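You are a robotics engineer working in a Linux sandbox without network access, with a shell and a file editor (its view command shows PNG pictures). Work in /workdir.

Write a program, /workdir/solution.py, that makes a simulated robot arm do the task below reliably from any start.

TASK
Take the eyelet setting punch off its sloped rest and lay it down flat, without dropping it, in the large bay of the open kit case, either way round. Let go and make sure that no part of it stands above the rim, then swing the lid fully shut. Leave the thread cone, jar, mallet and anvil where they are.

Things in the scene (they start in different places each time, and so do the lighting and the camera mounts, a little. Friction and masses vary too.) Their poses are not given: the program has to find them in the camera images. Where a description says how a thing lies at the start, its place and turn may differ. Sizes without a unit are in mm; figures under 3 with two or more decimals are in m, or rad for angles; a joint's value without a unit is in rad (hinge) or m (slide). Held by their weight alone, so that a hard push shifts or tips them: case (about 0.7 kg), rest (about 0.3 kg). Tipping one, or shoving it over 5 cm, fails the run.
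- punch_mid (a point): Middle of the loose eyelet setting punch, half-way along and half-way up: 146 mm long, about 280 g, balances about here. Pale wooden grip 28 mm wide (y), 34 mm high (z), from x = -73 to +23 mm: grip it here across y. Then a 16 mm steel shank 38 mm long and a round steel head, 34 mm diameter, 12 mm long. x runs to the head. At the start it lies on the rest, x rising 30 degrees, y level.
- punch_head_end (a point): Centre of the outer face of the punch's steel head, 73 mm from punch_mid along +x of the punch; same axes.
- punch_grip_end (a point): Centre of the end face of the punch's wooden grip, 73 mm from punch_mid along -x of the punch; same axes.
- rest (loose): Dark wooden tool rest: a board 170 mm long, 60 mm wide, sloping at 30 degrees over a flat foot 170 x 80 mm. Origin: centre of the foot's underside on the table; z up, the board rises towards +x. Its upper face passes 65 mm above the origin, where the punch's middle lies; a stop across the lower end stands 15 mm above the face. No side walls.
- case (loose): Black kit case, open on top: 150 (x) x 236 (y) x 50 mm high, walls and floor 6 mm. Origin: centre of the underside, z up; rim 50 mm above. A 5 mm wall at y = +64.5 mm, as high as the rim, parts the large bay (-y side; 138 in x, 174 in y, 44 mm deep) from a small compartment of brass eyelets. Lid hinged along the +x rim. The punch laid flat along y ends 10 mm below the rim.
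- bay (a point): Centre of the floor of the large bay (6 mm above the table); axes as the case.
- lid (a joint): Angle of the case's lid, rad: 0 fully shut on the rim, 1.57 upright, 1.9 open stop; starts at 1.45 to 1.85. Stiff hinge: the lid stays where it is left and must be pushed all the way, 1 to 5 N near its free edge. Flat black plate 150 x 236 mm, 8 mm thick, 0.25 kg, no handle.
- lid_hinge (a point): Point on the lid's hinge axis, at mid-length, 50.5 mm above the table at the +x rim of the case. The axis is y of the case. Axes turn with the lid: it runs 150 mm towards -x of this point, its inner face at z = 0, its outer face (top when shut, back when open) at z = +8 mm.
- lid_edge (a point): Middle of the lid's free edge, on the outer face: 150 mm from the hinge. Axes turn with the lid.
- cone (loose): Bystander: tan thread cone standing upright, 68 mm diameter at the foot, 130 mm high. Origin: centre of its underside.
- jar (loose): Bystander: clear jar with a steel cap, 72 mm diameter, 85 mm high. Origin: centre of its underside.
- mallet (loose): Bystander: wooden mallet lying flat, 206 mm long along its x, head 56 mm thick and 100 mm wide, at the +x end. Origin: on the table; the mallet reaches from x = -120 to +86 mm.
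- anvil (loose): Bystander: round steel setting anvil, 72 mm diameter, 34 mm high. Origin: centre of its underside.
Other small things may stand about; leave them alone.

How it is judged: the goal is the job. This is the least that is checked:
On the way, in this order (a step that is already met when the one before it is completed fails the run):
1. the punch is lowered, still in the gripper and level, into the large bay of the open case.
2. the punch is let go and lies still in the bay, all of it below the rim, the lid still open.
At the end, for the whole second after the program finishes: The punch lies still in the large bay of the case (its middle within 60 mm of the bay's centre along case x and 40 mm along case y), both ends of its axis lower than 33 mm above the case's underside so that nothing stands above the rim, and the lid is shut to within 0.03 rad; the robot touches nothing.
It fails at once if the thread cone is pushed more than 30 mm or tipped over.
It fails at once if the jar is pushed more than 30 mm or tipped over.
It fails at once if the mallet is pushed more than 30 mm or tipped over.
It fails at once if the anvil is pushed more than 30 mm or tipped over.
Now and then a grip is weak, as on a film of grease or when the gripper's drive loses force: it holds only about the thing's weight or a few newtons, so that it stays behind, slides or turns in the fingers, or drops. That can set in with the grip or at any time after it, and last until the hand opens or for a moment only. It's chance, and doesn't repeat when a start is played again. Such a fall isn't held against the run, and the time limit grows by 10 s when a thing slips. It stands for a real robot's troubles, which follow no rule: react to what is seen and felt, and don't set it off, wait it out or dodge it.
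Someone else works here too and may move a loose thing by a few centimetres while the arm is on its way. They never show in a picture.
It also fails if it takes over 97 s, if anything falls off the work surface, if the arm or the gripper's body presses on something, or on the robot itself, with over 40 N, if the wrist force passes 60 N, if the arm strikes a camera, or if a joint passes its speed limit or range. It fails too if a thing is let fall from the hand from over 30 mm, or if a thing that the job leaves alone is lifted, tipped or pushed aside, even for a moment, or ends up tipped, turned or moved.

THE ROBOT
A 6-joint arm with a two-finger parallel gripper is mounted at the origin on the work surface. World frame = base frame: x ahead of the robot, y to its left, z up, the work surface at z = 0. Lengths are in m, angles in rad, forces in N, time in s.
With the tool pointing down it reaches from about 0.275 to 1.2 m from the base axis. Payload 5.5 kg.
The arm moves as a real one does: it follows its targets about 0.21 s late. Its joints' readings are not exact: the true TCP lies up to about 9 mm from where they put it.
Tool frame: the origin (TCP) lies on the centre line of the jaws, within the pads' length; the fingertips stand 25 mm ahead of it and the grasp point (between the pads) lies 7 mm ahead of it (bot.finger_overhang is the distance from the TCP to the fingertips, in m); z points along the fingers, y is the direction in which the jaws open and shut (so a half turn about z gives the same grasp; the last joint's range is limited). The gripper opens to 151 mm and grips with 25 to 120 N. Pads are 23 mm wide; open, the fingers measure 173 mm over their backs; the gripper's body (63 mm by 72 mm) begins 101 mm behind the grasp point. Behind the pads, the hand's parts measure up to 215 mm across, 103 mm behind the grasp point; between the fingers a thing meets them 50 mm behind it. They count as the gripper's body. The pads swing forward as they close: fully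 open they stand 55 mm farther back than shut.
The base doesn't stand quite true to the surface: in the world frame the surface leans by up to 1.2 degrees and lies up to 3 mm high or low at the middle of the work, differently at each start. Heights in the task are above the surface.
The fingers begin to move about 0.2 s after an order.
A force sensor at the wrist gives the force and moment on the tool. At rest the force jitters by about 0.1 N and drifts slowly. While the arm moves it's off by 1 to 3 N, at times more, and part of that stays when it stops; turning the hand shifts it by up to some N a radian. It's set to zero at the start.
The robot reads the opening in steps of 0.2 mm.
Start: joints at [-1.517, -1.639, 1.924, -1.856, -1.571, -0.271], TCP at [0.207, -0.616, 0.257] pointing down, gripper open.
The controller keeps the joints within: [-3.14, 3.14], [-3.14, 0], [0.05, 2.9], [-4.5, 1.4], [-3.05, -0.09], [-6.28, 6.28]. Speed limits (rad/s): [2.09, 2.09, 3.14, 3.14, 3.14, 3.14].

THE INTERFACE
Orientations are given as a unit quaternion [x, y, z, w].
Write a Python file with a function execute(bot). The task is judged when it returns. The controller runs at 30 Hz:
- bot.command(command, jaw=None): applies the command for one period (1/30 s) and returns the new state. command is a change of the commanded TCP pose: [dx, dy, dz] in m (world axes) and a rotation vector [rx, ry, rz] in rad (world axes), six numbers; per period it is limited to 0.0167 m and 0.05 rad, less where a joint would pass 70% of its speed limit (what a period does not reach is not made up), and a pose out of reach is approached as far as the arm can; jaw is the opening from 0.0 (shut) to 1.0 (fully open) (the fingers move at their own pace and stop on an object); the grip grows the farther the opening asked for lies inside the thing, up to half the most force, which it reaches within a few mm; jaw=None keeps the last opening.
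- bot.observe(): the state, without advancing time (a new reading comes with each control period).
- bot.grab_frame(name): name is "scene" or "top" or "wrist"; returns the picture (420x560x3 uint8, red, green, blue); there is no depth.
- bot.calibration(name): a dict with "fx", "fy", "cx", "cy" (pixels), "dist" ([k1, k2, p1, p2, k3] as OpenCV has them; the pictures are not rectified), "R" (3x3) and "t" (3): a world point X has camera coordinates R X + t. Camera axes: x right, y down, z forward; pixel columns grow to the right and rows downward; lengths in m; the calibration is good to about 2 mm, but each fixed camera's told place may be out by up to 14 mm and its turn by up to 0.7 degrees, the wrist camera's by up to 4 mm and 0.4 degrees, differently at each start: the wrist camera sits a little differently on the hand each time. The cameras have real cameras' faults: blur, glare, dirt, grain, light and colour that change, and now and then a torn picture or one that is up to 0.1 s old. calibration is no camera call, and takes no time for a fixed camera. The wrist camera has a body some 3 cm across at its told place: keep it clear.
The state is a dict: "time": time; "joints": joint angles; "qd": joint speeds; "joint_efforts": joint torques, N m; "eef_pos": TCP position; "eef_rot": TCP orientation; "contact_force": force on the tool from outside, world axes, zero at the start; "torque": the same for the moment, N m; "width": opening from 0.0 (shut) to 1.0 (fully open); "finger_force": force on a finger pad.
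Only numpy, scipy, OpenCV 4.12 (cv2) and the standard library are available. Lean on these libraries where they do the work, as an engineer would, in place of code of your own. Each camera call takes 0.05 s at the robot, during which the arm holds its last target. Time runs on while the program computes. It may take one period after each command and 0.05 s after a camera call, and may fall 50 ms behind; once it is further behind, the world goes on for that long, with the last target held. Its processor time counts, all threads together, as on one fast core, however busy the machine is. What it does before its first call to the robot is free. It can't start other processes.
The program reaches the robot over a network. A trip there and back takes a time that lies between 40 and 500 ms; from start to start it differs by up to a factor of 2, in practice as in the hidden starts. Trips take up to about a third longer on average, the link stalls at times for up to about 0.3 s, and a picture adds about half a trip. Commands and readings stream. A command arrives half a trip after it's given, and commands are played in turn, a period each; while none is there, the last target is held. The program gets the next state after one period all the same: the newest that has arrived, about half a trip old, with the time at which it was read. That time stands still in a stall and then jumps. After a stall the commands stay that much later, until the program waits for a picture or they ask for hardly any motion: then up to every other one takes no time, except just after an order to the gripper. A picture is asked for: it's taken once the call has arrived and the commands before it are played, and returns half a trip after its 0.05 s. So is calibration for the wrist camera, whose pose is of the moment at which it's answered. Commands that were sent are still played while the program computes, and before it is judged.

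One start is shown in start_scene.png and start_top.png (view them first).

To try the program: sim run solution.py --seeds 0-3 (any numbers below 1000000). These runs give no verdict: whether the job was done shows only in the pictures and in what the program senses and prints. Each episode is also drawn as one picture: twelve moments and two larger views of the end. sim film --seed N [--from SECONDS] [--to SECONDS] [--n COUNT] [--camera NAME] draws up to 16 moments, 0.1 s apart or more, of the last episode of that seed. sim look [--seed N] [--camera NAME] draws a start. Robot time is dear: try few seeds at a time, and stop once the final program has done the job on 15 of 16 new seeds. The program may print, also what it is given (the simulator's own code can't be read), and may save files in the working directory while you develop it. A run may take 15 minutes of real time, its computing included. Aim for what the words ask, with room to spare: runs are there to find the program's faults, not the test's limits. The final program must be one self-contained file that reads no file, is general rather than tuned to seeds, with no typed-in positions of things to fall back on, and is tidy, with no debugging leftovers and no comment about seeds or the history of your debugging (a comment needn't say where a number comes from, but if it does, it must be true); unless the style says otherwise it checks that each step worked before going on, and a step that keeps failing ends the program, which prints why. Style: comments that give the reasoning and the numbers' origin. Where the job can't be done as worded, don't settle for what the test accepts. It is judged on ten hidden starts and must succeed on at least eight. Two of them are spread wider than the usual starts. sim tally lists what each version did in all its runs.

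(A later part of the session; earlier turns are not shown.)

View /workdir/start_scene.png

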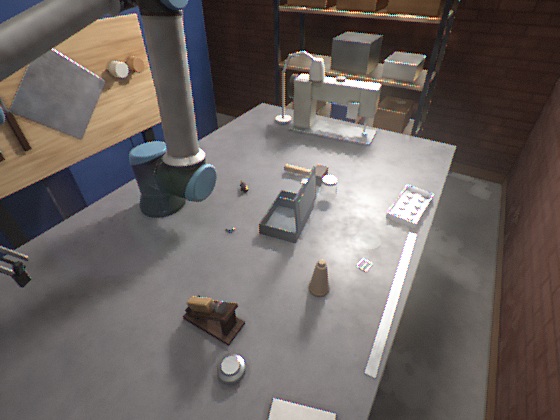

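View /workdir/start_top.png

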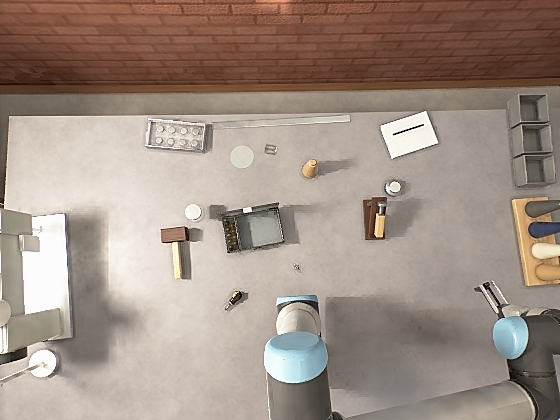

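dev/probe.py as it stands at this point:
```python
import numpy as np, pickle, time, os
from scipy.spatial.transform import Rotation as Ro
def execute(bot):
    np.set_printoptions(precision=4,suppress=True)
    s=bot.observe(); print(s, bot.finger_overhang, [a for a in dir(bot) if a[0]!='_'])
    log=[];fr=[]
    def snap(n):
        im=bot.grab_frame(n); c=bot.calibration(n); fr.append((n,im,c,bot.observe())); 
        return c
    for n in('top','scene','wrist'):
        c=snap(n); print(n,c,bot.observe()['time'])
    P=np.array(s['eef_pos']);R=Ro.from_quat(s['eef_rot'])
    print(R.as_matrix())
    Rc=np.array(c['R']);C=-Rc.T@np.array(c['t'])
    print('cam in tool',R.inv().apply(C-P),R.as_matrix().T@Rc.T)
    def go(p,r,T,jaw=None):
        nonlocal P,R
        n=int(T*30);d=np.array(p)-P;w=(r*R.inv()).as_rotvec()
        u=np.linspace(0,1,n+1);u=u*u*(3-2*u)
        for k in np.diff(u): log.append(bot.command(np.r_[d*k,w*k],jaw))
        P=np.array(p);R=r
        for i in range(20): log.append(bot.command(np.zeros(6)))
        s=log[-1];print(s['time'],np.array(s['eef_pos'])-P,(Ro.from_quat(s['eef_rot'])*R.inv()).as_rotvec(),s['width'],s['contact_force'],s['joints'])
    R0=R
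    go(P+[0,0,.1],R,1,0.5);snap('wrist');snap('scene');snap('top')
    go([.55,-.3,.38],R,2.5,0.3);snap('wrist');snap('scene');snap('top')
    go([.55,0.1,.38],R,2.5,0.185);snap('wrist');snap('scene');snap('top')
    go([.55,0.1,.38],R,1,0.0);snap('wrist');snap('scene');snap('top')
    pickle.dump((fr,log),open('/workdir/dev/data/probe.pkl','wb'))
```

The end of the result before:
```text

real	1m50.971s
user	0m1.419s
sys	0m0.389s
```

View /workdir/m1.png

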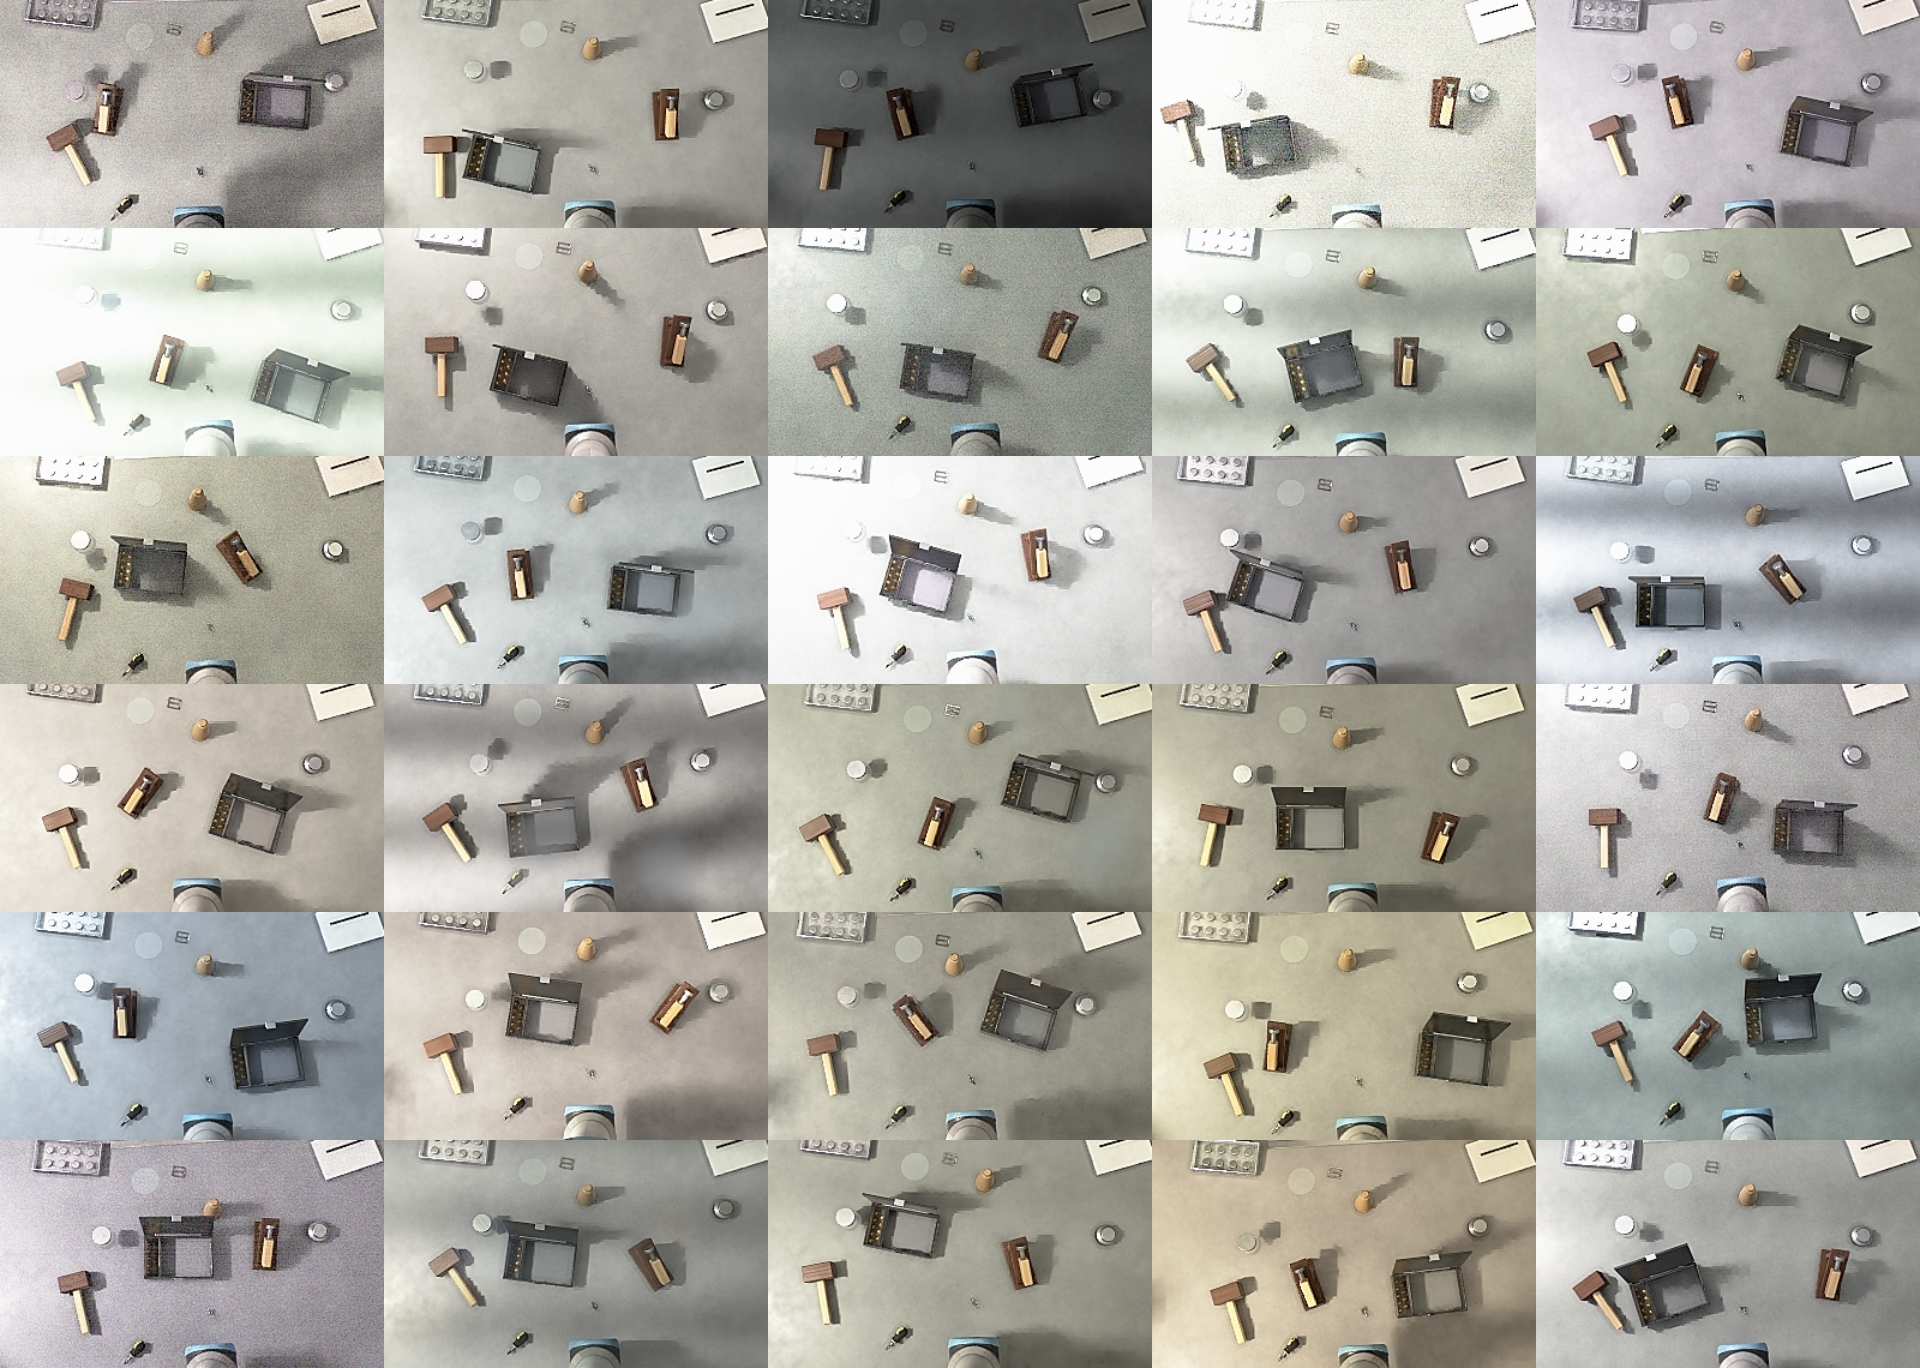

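```bash
cd /workdir; cat > dev/vis.py <<'E'
import itertools

import cv2
import numpy as np
from scipy.spatial.transform import Rotation

cv2.setNumThreads(1)
MM = 1e-3


# ---------------------------------------------------------------- geometry

def frame(pos=(0, 0, 0), yaw=0.0, pitch=0.0, roll=0.0):
    """4x4 pose. A positive pitch lowers the x axis."""
    T = np.eye(4)
    T[:3, :3] = Rotation.from_euler("ZYX", [yaw, pitch, roll]).as_matrix()
    T[:3, 3] = pos
    return T


def shift(x=0.0, y=0.0, z=0.0):
    T = np.eye(4)
    T[:3, 3] = x, y, z
    return T


def apply(T, points):
    return np.asarray(points) @ T[:3, :3].T + T[:3, 3]


def unit(v):
    return v / (np.linalg.norm(v, axis=-1, keepdims=True) + 1e-12)


def grid(*axes):
    return np.array(list(itertools.product(*axes)), float)


def span(half, step):
    """Values a step apart from about -half to +half, zero among them."""
    n = round(half / step)
    return step * np.arange(-n, n + 1)


# ------------------------------------------------------------------ models

DARK, WOOD, STEEL = range(3)


class Blocks:
    """A rigid part made of boxes, each (x0, x1, y0, y1, z0, z1) in mm."""

    def __init__(self, look, step, *boxes):
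        self.look = look
        boxes = np.array(boxes, float) * MM
        self.lo, self.hi = boxes[:, ::2], boxes[:, 1::2]
        points, tangents = [], []
        for lo, hi in zip(self.lo, self.hi):
            for a in range(3):
                b, c = (a + 1) % 3, (a + 2) % 3
                n = int((hi[a] - lo[a]) / (step * MM))
                p = np.zeros((4 * n, 3))
                p[:, [a, b, c]] = grid(np.linspace(lo[a], hi[a], 2 * n + 1)[1::2],
                                       (lo[b], hi[b]), (lo[c], hi[c])).reshape(-1, 3)
                # A real edge has material in one or three of the four quarters round it;
                # two or four is only a seam between boxes.
                quarters = grid((-1, 1), (-1, 1)) @ np.eye(3)[[b, c]] * 0.1 * MM
                real = sum((self.distance(p + d) <= 0).astype(int) for d in quarters) % 2 == 1
                points.append(p[real])
                tangents.append(np.tile(np.eye(3)[a], (real.sum(), 1)))
        self.points, self.tangents = np.vstack(points), np.vstack(tangents)

    def distance(self, p):
        gap = np.maximum(np.maximum(self.lo - p[:, None], p[:, None] - self.hi), 0)
        return np.linalg.norm(gap, axis=2).min(axis=1)

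    def edges(self, eye):
        return self.points, self.tangents

    def entry(self, eye, rays):
        """Where along each ray (eye + t * ray) the part is first met; inf for a miss."""
        inverse = 1 / (rays.T[:, None, :] + 1e-12)
        a, b = (self.lo - eye).T[:, :, None] * inverse, (self.hi - eye).T[:, :, None] * inverse
        near, far = np.minimum(a, b).max(axis=0), np.maximum(a, b).min(axis=0)
        return np.where(near < far, near, np.inf).min(axis=0)


class Rod:
    """A steel cylinder along x, sizes in mm."""
    look = STEEL

    def __init__(self, x0, x1, radius, step, rims):
        self.x0, self.x1, self.radius = x0 * MM, x1 * MM, radius * MM
        self.along = np.arange(x0 + step / 2, x1, step)[:, None] * MM * np.eye(3)[0]
        turn = np.arange(0, 2 * np.pi, step / radius) if rims else np.zeros(0)
        ring = np.c_[0 * turn, np.cos(turn), np.sin(turn)]
        self.rims = np.vstack([ring * self.radius + [x, 0, 0] for x in (self.x0, self.x1)])
        self.rim_tangents = np.tile(np.cross([1, 0, 0], ring), (2, 1))

    def edges(self, eye):
        side = self.radius * unit(np.array([0, -eye[2], eye[1]]))
        return (np.vstack([self.along + side, self.along - side, self.rims]),
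                np.vstack([np.tile([1.0, 0, 0], (2 * len(self.along), 1)), self.rim_tangents]))

    def entry(self, eye, rays):
        a, b = (rays[:, 1:] ** 2).sum(axis=1), rays[:, 1:] @ eye[1:]
        square = b * b - a * (eye[1:] @ eye[1:] - (0.98 * self.radius) ** 2)
        root = np.sqrt(np.maximum(square, 0))
        ends = (np.array([[self.x0], [self.x1]]) - eye[0]) / (rays[:, 0] + 1e-12)
        near = np.maximum((-b - root) / a, ends.min(axis=0))
        far = np.minimum((-b + root) / a, ends.max(axis=0))
        return np.where(near < far, near, np.inf)


class Model:
    """Parts, and a function that places them for q = (x, y, z, yaw, pitch, roll[, lid])."""

    def __init__(self, parts, place):
        self.parts, self.place = parts, place


def pose(q):
    return frame(q[:3], *q[3:6])


SLOPE = np.radians(30)
HINGE = np.array([75, 0, 50.5]) * MM
BOARD_IN_REST = frame((0, 0, 65 * MM), pitch=-SLOPE)
PUNCH_IN_REST = BOARD_IN_REST @ shift(z=17 * MM)


def lid_pose(q):
    return pose(q) @ frame(HINGE, pitch=q[6])


def punch_parts(step):
    return [Blocks(WOOD, step, (-73, 23, -14, 14, -17, 17)),
            Rod(23, 61, 8, step, rims=False), Rod(61, 73, 17, step, rims=True)]


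TRAY = Blocks(DARK, 12, (-75, 75, -118, 118, 0, 6),
              (-75, -69, -118, 118, 6, 50), (69, 75, -118, 118, 6, 50),
              (-69, 69, -118, -112, 6, 50), (-69, 69, 112, 118, 6, 50), (-69, 69, 62, 67, 6, 50))
LID = Blocks(DARK, 12, (-150, 0, -118, 118, 0, 8))
BOARD = Blocks(DARK, 10, (-85, 85, -30, 30, -8, 0))
FOOT = Blocks(DARK, 10, (-85, 85, -40, 40, 0, 8))
CASE = Model([TRAY, LID], lambda q: [pose(q), lid_pose(q)])
PUNCH = Model(punch_parts(4), lambda q: [pose(q)] * 3)
LOADED_REST = Model([FOOT, BOARD] + punch_parts(6), lambda q: [
    pose(q) @ T for T in (np.eye(4), BOARD_IN_REST, *[PUNCH_IN_REST] * 3)])


# ------------------------------------------------------------------ vision

class View:
    """An undistorted picture with its camera pose and its edge fields."""

    def __init__(self, picture, calibration, camera, hidden=()):
        c = calibration
        self.K = np.array([[c["fx"], 0, c["cx"]], [0, c["fy"], c["cy"]], [0, 0, 1]])
        self.camera, self.eye = camera, camera[:3, 3]
        self.P = self.K @ np.linalg.inv(camera)[:3]
        self.picture = cv2.undistort(picture, self.K, np.array(c["dist"], float))
        self.free = np.zeros(picture.shape[:2], np.uint8)
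        self.free[5:-5, 5:-5] = 1
        for corners in hidden:
            cv2.fillConvexPoly(self.free, cv2.convexHull(self.project(corners).astype(np.int32)), 0)
        # The grey bench fills most of every picture: its median gives white balance and exposure.
        bench = np.median(self.picture[::4, ::4][self.free[::4, ::4] > 0], axis=0)
        red, green, blue = cv2.split(self.picture.astype(np.float32) / np.float32(bench + 1))
        self.light = np.log((red + green + blue) / 3 + 0.15)
        self.yellow = 1.5 * (np.minimum(red, green) - blue) / (0.5 + 0.5 * green)
        self.cache = {}

    def project(self, points):
        p = points @ self.P[:, :3].T + self.P[:, 3]
        return p[..., :2] / np.maximum(p[..., 2:], 0.01)

    def ray(self, pixel):
        return unit(self.camera[:3, :3] @ np.linalg.solve(self.K, [*pixel, 1]))

    def at_height(self, pixel, z):
        ray = self.ray(pixel)
        return self.eye + ray * (z - self.eye[2]) / ray[2]

    def slopes(self, blur):
        if blur not in self.cache:
            fields = []
            for channel in (self.light, self.yellow):
                smooth = cv2.GaussianBlur(channel, (0, 0), blur)
                gx, gy = (cv2.Sobel(smooth, cv2.CV_32F, *d, scale=blur / 8) for d in ((1, 0), (0, 1)))
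                size = cv2.magnitude(gx, gy)
                gain = self.free / (size + 0.02 + 2 * np.median(size[::5, ::5]))
                fields.append(cv2.merge([gx * gain, gy * gain]))
            self.cache[blur] = np.vstack(fields)
        return self.cache[blur]


class Outline:
    """The edge points of a model that a view can see at pose q."""

    def __init__(self, model, q, view):
        self.model, self.view = model, view
        poses = model.place(q)
        inverses = [np.linalg.inv(T) for T in poses]
        edges = [part.edges(apply(I, view.eye)) for part, I in zip(model.parts, inverses)]
        owner = np.concatenate([np.full(len(p), i) for i, (p, _) in enumerate(edges)])
        points = np.vstack([apply(T, p) for T, (p, _) in zip(poses, edges)])
        tangents = np.vstack([t @ T[:3, :3].T for T, (_, t) in zip(poses, edges)])
        # Cast rays at each point and 1 mm to either side of its edge.
        rays = points - view.eye
        across = np.cross(rays, tangents)
        side = unit(across) * MM
        rays3 = np.vstack([rays, rays + side, rays - side])
        entry = np.array([part.entry(apply(I, view.eye), rays3 @ I[:3, :3].T)
                          for part, I in zip(model.parts, inverses)])
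        depth = entry.min(axis=0).reshape(3, -1)
        looks = np.array([part.look for part in model.parts])
        met = np.where(np.isfinite(depth), looks[entry.argmin(axis=0)].reshape(3, -1), -1)
        reach = np.linalg.norm(rays, axis=1)
        pixels = view.project(points)
        u, v = np.clip(pixels, 0, np.array(view.free.shape[::-1]) - 1).astype(int).T
        seen = ((depth[0] > 1 - MM / reach) & (np.linalg.norm(across, axis=1) > 0.4 * reach))
        self.share = view.free[v, u][seen].mean()
        seen &= view.free[v, u] > 0
        along = unit(view.project(points + tangents * MM) - pixels)
        normals = np.c_[-along[:, 1], along[:, 0]]
        normals *= np.sign(((view.project(points + side) - pixels) * normals).sum(axis=1))[:, None]
        # Wood is yellower than whatever adjoins it, and a dark thing is darker than the bench.
        # Other edges may go either way.
        wood = (met[1] == WOOD).astype(int) - (met[2] == WOOD)
        dark = ((met[1] < 0) & (met[2] == DARK)).astype(int) - ((met[2] < 0) & (met[1] == DARK))
        sign = np.where(wood != 0, wood, dark)
        self.sign, self.row = sign[seen], (wood[seen] != 0) * view.free.shape[0]
        self.points, self.pixels, self.normals = points[seen], pixels[seen], normals[seen]
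        self.weight = np.where(self.sign != 0, 1.0, 0.5)
        local = np.vstack([p for p, _ in edges])
        self.local = [local[seen & (owner == i)] for i in range(len(poses))]

    def pixels_at(self, poses):
        return self.view.project(np.vstack([apply(T, p) for T, p in zip(poses, self.local)]))

    def response(self, pixels, blur):
        """How well the picture shows each point's edge at pixels[point, trial]: up to 1."""
        u = pixels[..., 0].astype(np.float32)
        v = (np.clip(pixels[..., 1], 0, self.view.free.shape[0] - 1) + self.row[:, None]).astype(np.float32)
        g = cv2.remap(self.view.slopes(blur), u, v, cv2.INTER_LINEAR)
        nx, ny = self.normals.T.astype(np.float32)[:, :, None]
        across, along = g[..., 0] * nx + g[..., 1] * ny, g[..., 1] * nx - g[..., 0] * ny
        sign = self.sign[:, None].astype(np.float32)
        return np.maximum(np.where(sign != 0, across * sign, np.abs(across)) - 0.7 * np.abs(along), -0.2)


FEW_POINTS = 20


def search(model, views, guesses, offsets, blur):
    """Slide each guess over the offsets; returns (score, q) for each guess, the best first."""
    found = []
    for q in guesses:
        total, weight = np.zeros(len(offsets)), FEW_POINTS
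        for view in views:
            o = Outline(model, q, view)
            if len(o.points):
                motion = np.stack([view.project(o.points + d * MM) - o.pixels for d in np.eye(3)], 1) / MM
                total += o.weight @ o.response(o.pixels[:, None] + offsets @ motion, blur)
                weight += o.weight.sum()
        best = np.array(q, float)
        best[:3] += offsets[total.argmax()]
        found.append((total.max() / weight, best))
    return sorted(found, key=lambda f: -f[0])


def refine(model, views, q, prior, spread, reaches=(6, 4, 3, 2, 2)):
    """Pull the model's edges on to the pictures' by Gauss-Newton steps; returns (score, q)."""
    q, spread = np.array(q, float), np.array(spread, float)
    loose = np.flatnonzero(spread)
    for reach in reaches:
        steps = span(reach + 1, 0.5)
        nudged = [model.place(q + 1e-4 * np.eye(len(q))[i]) for i in loose]
        H = np.diag(spread[loose] ** -2)
        b = H @ (prior - q)[loose]
        for view in views:
            o = Outline(model, q, view)
            if not len(o.points):
                continue
            r = o.response(o.pixels[:, None] + steps[:, None] * o.normals[:, None], 1.0)
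            peak = (r[:, 1:-1] >= r[:, :-2]) & (r[:, 1:-1] >= r[:, 2:])
            merit = np.maximum(r[:, 1:-1], 0) * peak * np.exp(-(steps[1:-1] / reach) ** 2)
            w = 0.2 * o.weight * merit.max(axis=1) ** 2
            J = np.stack([((o.pixels_at(p) - o.pixels) * o.normals).sum(axis=1) for p in nudged], 1) / 1e-4
            H += J.T @ (w[:, None] * J)
            b += J.T @ (w * steps[1:-1][merit.argmax(axis=1)])
        q[loose] += np.linalg.solve(H, b)
    return search(model, views, [q], np.zeros((1, 3)), 1.0)[0]


def distinct(points, scores, apart, count):
    """The best points that lie at least `apart` from every better one."""
    kept = []
    for p in points[np.argsort(-scores)]:
        if all(np.linalg.norm(p - k) > apart for k in kept):
            kept.append(p)
            if len(kept) == count:
                break
    return kept


def in_reach(p):
    return p[0] > 0.1 and 0.3 < np.hypot(p[0], p[1]) < 0.95


def spots(view, channel, size, z, count):
    """Places at height z where a channel stands out over a patch about `size` across."""
    n = int(size * view.K[0, 0] / (view.eye[2] - z)) | 1
    strength = cv2.blur(channel, (n, n)) - cv2.blur(channel, (3 * n, 3 * n))
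    v, u = np.nonzero((strength == cv2.dilate(strength, np.ones((n, n)))) & (strength > 0.02))
    points = np.array([view.at_height(p, z) for p in zip(u, v)]).reshape(-1, 3)
    ok = np.array([in_reach(p) for p in points], bool)
    return distinct(points[ok], strength[v, u][ok], 1.5 * size, count)


def survey_case(view):
    found = []
    for p in spots(view, -view.light, 0.14, 0.05, 4):
        guesses = [(p[0], p[1], 0, yaw, 0, 0, 1.65) for yaw in span(1.5, 0.15)]
        found += search(CASE, [view], guesses, grid(span(0.072, 0.008), span(0.072, 0.008), [0]), 1.5)[:2]
    fits = []
    for _, q in sorted(found, key=lambda f: -f[0])[:3]:
        guesses = [q + [0, 0, 0, yaw, 0, 0, lid] for yaw in span(0.06, 0.06) for lid in span(0.2, 0.1)]
        q = search(CASE, [view], guesses, grid(span(0.016, 0.004), span(0.016, 0.004), [0]), 1.0)[0][1]
        fits.append(refine(CASE, [view], q, q, (0.02, 0.02, 0, 0.1, 0, 0, 0.1), (2, 2)))
    return sorted(fits, key=lambda f: -f[0])


def survey_rest(view):
    fits = []
    for p in spots(view, view.yellow, 0.04, 0.08, 6):
        guesses = [(p[0] + 0.03 * np.cos(yaw), p[1] + 0.03 * np.sin(yaw), 0, yaw, 0, 0) for yaw in span(3.0, 0.2)]
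        q = search(LOADED_REST, [view], guesses, grid(span(0.03, 0.005), span(0.03, 0.005), [0]), 1.0)[0][1]
        fits.append(refine(LOADED_REST, [view], q, q, (0.02, 0.02, 0, 0.2, 0, 0), (2, 2)))
    return sorted(fits, key=lambda f: -f[0])
E
cat > dev/util.py <<'E'
import numpy as np,cv2
def camT(c):
    T=np.eye(4);T[:3,:3]=np.array(c['R']).T;T[:3,3]=-T[:3,:3]@c['t'];return T
def draw(V,view,fits,s=2,mask=False):
    im=cv2.resize(view.picture[...,::-1],None,fx=s,fy=s,interpolation=cv2.INTER_CUBIC)
    if mask:
        m=cv2.resize(view.free,None,fx=s,fy=s);im[...,0]=np.where(m,im[...,0],im[...,0]//2+100)
    for m,q in fits:
        o=V.Outline(m,q,view)
        for p,sg in zip(o.pixels,o.sign):
            cv2.circle(im,tuple(np.round(((p+.5)*s-.5)*8).astype(int).tolist()),8,(0,255,0) if sg else (0,0,255),-1,cv2.LINE_AA,3)
    return im
def tile(ims,n):
    ims=list(ims)
    while len(ims)%n: ims.append(0*ims[0])
    return np.vstack([np.hstack(ims[i:i+n]) for i in range(0,len(ims),n)])
E
cat > dev/ttop.py <<'E'
import sys,pickle,time;sys.path.insert(0,'dev')
import vis as V,numpy as np,cv2
from util import *
np.set_printoptions(precision=3,suppress=True)
fr,log=pickle.load(open('dev/data/probe.pkl','rb'));c=fr[0][2]
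ims=[]
for i in range(36):
    t=time.process_time()
    v=V.View(cv2.imread(f'dev/top/{i}.png')[...,::-1].copy(),c,camT(c))
    a=V.survey_case(v);t1=time.process_time();b=V.survey_rest(v)
    print(i,'%.2f %.2f'%(t1-t,time.process_time()-t1),np.array([x[0] for x in a]),a[0][1][[0,1,3,6]],np.array([x[0] for x in b]),b[0][1][[0,1,3]])
    ims.append(draw(V,v,[(V.CASE,a[0][1]),(V.LOADED_REST,b[0][1])])[320:560,330:810])
cv2.imwrite('m1.png',tile(ims,4))
from scipy.spatial.transform import Rotation as Ro
for n,im,c,s in fr:
    if n=='wrist':
        T=np.eye(4);T[:3,:3]=Ro.from_quat(s['eef_rot']).as_matrix();T[:3,3]=s['eef_pos'];print((np.linalg.inv(T)@camT(c))[:3].ravel()*1000)
print(np.array([s['torque'] for s in log[40:60]]))
E
OMP_NUM_THREADS=1 python3 dev/ttop.py
```

View /workdir/m1.png

```text
0 0.67 0.59 [0.576 0.574 0.238] [ 0.521 -0.263 -0.351  1.832] [0.333 0.272 0.154 0.141 0.13  0.113] [0.551 0.191 0.041]
1 0.69 0.63 [0.436 0.379 0.191] [0.372 0.227 0.301 1.631] [0.523 0.304 0.291 0.174 0.142 0.104] [ 0.554 -0.132  0.352]
2 0.67 0.53 [0.433 0.354 0.263] [ 0.489 -0.226 -0.292  1.655] [0.379 0.374 0.232 0.133 0.125 0.104] [0.405 0.463 0.196]
3 0.70 0.69 [0.45  0.449 0.239] [0.573 0.24  0.071 1.633] [0.541 0.35  0.319 0.309 0.167 0.126] [ 0.538 -0.169 -0.37 ]
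4 0.72 0.66 [0.489 0.457 0.231] [ 0.519 -0.26  -0.282  1.649] [0.466 0.454 0.37  0.273 0.155 0.145] [ 0.603  0.206 -0.165]
5 0.77 0.69 [0.39  0.353 0.248] [ 0.431  0.122 -0.141  1.63 ] [0.511 0.307 0.257 0.142 0.139 0.102] [ 0.463 -0.215 -0.219]
6 0.73 0.59 [0.453 0.452 0.175] [ 0.576 -0.244 -0.093  1.533] [0.333 0.296 0.187 0.15  0.146 0.093] [ 0.557  0.339 -0.158]
7 0.70 0.67 [0.349 0.345 0.273] [ 0.38   0.348 -0.219  1.632] [0.429 0.389 0.388 0.368 0.361 0.141] [ 0.543 -0.273  0.028]
8 0.70 0.66 [0.48  0.474 0.267] [ 0.591 -0.264  0.193  1.543] [0.508 0.365 0.155 0.148 0.123 0.112] [0.544 0.24  0.236]
9 0.76 0.69 [0.323 0.286 0.21 ] [0.398 0.332 0.152 1.744] [0.346 0.277 0.165 0.154 0.116 0.116] [ 0.583 -0.308 -0.055]
10 0.67 0.56 [0.53  0.527 0.274] [ 0.458 -0.267 -0.205  1.727] [0.537 0.372 0.288 0.155 0.154 0.124] [0.584 0.22  0.22 ]
11 0.67 0.60 [0.428 0.409 0.293] [ 0.374 -0.293 -0.315  1.718] [0.382 0.139 0.105 0.098 0.09  0.062] [ 0.479  0.128 -0.245]
12 0.78 0.67 [0.43  0.424 0.248] [ 0.419  0.204 -0.241  1.443] [0.397 0.354 0.304 0.263 0.175 0.144] [ 0.546 -0.307 -0.022]
13 0.78 0.67 [0.339 0.324 0.186] [ 0.439  0.121 -0.142  1.465] [0.436 0.282 0.254 0.145 0.105 0.098] [ 0.563 -0.297 -0.368]
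14 0.63 0.68 [0.325 0.305 0.195] [0.433 0.112 0.249 1.736] [0.465 0.273 0.272 0.19  0.139 0.126] [ 0.474 -0.176  0.005]
15 0.74 0.51 [0.465 0.379 0.249] [ 0.437 -0.251 -0.294  1.829] [0.465 0.297 0.244 0.143 0.129 0.119] [ 0.445  0.141 -0.381]
16 0.61 0.51 [0.39  0.388 0.168] [ 0.545  0.184 -0.1    1.533] [0.422 0.303 0.287 0.273 0.158 0.123] [ 0.587 -0.127  0.613]
17 0.70 0.74 [0.52  0.506 0.286] [ 0.468 -0.19  -0.137  1.527] [0.469 0.321 0.158 0.155 0.151 0.128] [0.525 0.24  0.046]
18 0.80 0.73 [0.427 0.366 0.203] [ 0.489  0.189 -0.295  1.85 ] [0.425 0.282 0.273 0.158 0.114 0.109] [ 0.597 -0.231  0.211]
19 0.56 0.50 [0.459 0.423 0.267] [ 0.469  0.314 -0.3    1.637] [0.506 0.325 0.291 0.154 0.151 0.118] [ 0.555 -0.161  0.227]
20 0.69 0.56 [0.496 0.466 0.228] [ 0.417  0.238 -0.001  1.63 ] [0.463 0.31  0.276 0.141 0.123 0.118] [ 0.513 -0.153  0.732]
21 0.66 0.50 [0.524 0.28  0.194] [ 0.458 -0.148 -0.316  1.835] [0.452 0.32  0.26  0.167 0.156 0.127] [ 0.561  0.224 -0.631]
22 0.71 0.62 [0.376 0.339 0.181] [0.423 0.157 0.104 1.659] [0.362 0.346 0.318 0.184 0.167 0.108] [ 0.591 -0.183  0.4  ]
23 0.79 0.62 [0.478 0.445 0.226] [ 0.563 -0.233 -0.296  1.528] [0.377 0.309 0.298 0.27  0.142 0.138] [ 0.456  0.114 -0.431]
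24 0.79 0.56 [0.53  0.484 0.271] [0.439 0.155 0.005 1.847] [0.453 0.37  0.316 0.145 0.144 0.143] [ 0.409 -0.288 -0.244]
25 0.69 0.65 [0.365 0.358 0.255] [ 0.432 -0.233 -0.058  1.57 ] [0.401 0.284 0.134 0.123 0.112 0.073] [ 0.54   0.066 -0.351]
26 0.72 0.67 [0.441 0.366 0.258] [ 0.413 -0.213  0.149  1.84 ] [0.57  0.31  0.302 0.151 0.132 0.123] [ 0.586  0.279 -0.012]
27 0.77 0.58 [0.49  0.386 0.254] [ 0.561  0.159 -0.15   1.835] [0.485 0.355 0.327 0.18  0.16  0.124] [ 0.611 -0.298 -0.641]
28 0.79 0.72 [0.501 0.491 0.231] [ 0.558 -0.159 -0.308  1.834] [0.411 0.339 0.253 0.139 0.136 0.109] [0.561 0.202 0.608]
29 0.70 0.67 [0.572 0.288 0.276] [ 0.43  -0.329 -0.146  1.866] [0.402 0.343 0.296 0.17  0.168 0.161] [0.314 0.413 0.343]
30 0.75 0.66 [0.474 0.469 0.283] [ 0.557 -0.137  0.083  1.859] [0.433 0.335 0.314 0.163 0.149 0.118] [ 0.508  0.15  -0.637]
31 0.74 0.66 [0.51  0.405 0.226] [0.528 0.089 0.012 1.819] [0.424 0.389 0.275 0.183 0.144 0.119] [ 0.574 -0.218 -0.026]
32 0.70 0.67 [0.458 0.418 0.183] [ 0.514  0.164 -0.141  1.735] [0.441 0.353 0.32  0.171 0.154 0.139] [ 0.511 -0.221  0.583]
33 0.70 0.58 [0.465 0.457 0.231] [ 0.622  0.245 -0.209  1.528] [0.385 0.363 0.198 0.184 0.147 0.147] [ 0.512 -0.164  0.203]
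34 0.67 0.53 [0.478 0.452 0.24 ] [ 0.408 -0.248  0.107  1.838] [0.353 0.271 0.194 0.168 0.163 0.123] [0.311 0.402 0.237]
35 0.67 0.62 [0.463 0.368 0.234] [0.396 0.243 0.305 1.869] [0.47  0.315 0.282 0.144 0.141 0.136] [ 0.473 -0.317 -0.16 ]
[  -1.287 -942.953 -332.924   90.083  999.999   -1.033   -0.942   -9.098
    0.544 -332.925  942.953 -197.523]
[  -1.276 -942.955 -332.918   90.083  999.999   -1.023   -0.933   -9.101
    0.539 -332.919  942.955 -197.526]
[  -1.281 -942.952 -332.927   90.083  999.999   -1.026   -0.941   -9.099
    0.546 -332.928  942.952 -197.521]
[  -1.272 -942.955 -332.916   90.082  999.999   -1.016   -0.944   -9.104
    0.552 -332.917  942.956 -197.524]
[  -1.285 -942.951 -332.928   90.087  999.999   -1.028   -0.948   -9.1
    0.552 -332.929  942.952 -197.522]
[[ 0.016  0.015  0.001]
 [ 0.007  0.005 -0.004]
 [ 0.004  0.005 -0.001]
 [ 0.011  0.01   0.004]
 [ 0.015  0.01  -0.   ]
 [ 0.003  0.013  0.003]
 [-0.001  0.006  0.005]
 [ 0.01   0.002 -0.008]
 [ 0.011  0.     0.001]
 [ 0.01   0.006 -0.005]
 [ 0.004 -0.009 -0.005]
 [ 0.013 -0.     0.002]
 [ 0.003 -0.     0.001]
 [-0.002  0.007  0.002]
 [ 0.007  0.002 -0.006]
 [ 0.004  0.001  0.009]
 [ 0.004  0.005 -0.007]
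 [ 0.01   0.006  0.008]
 [ 0.004  0.001 -0.001]
 [-0.013  0.036  0.   ]]
```

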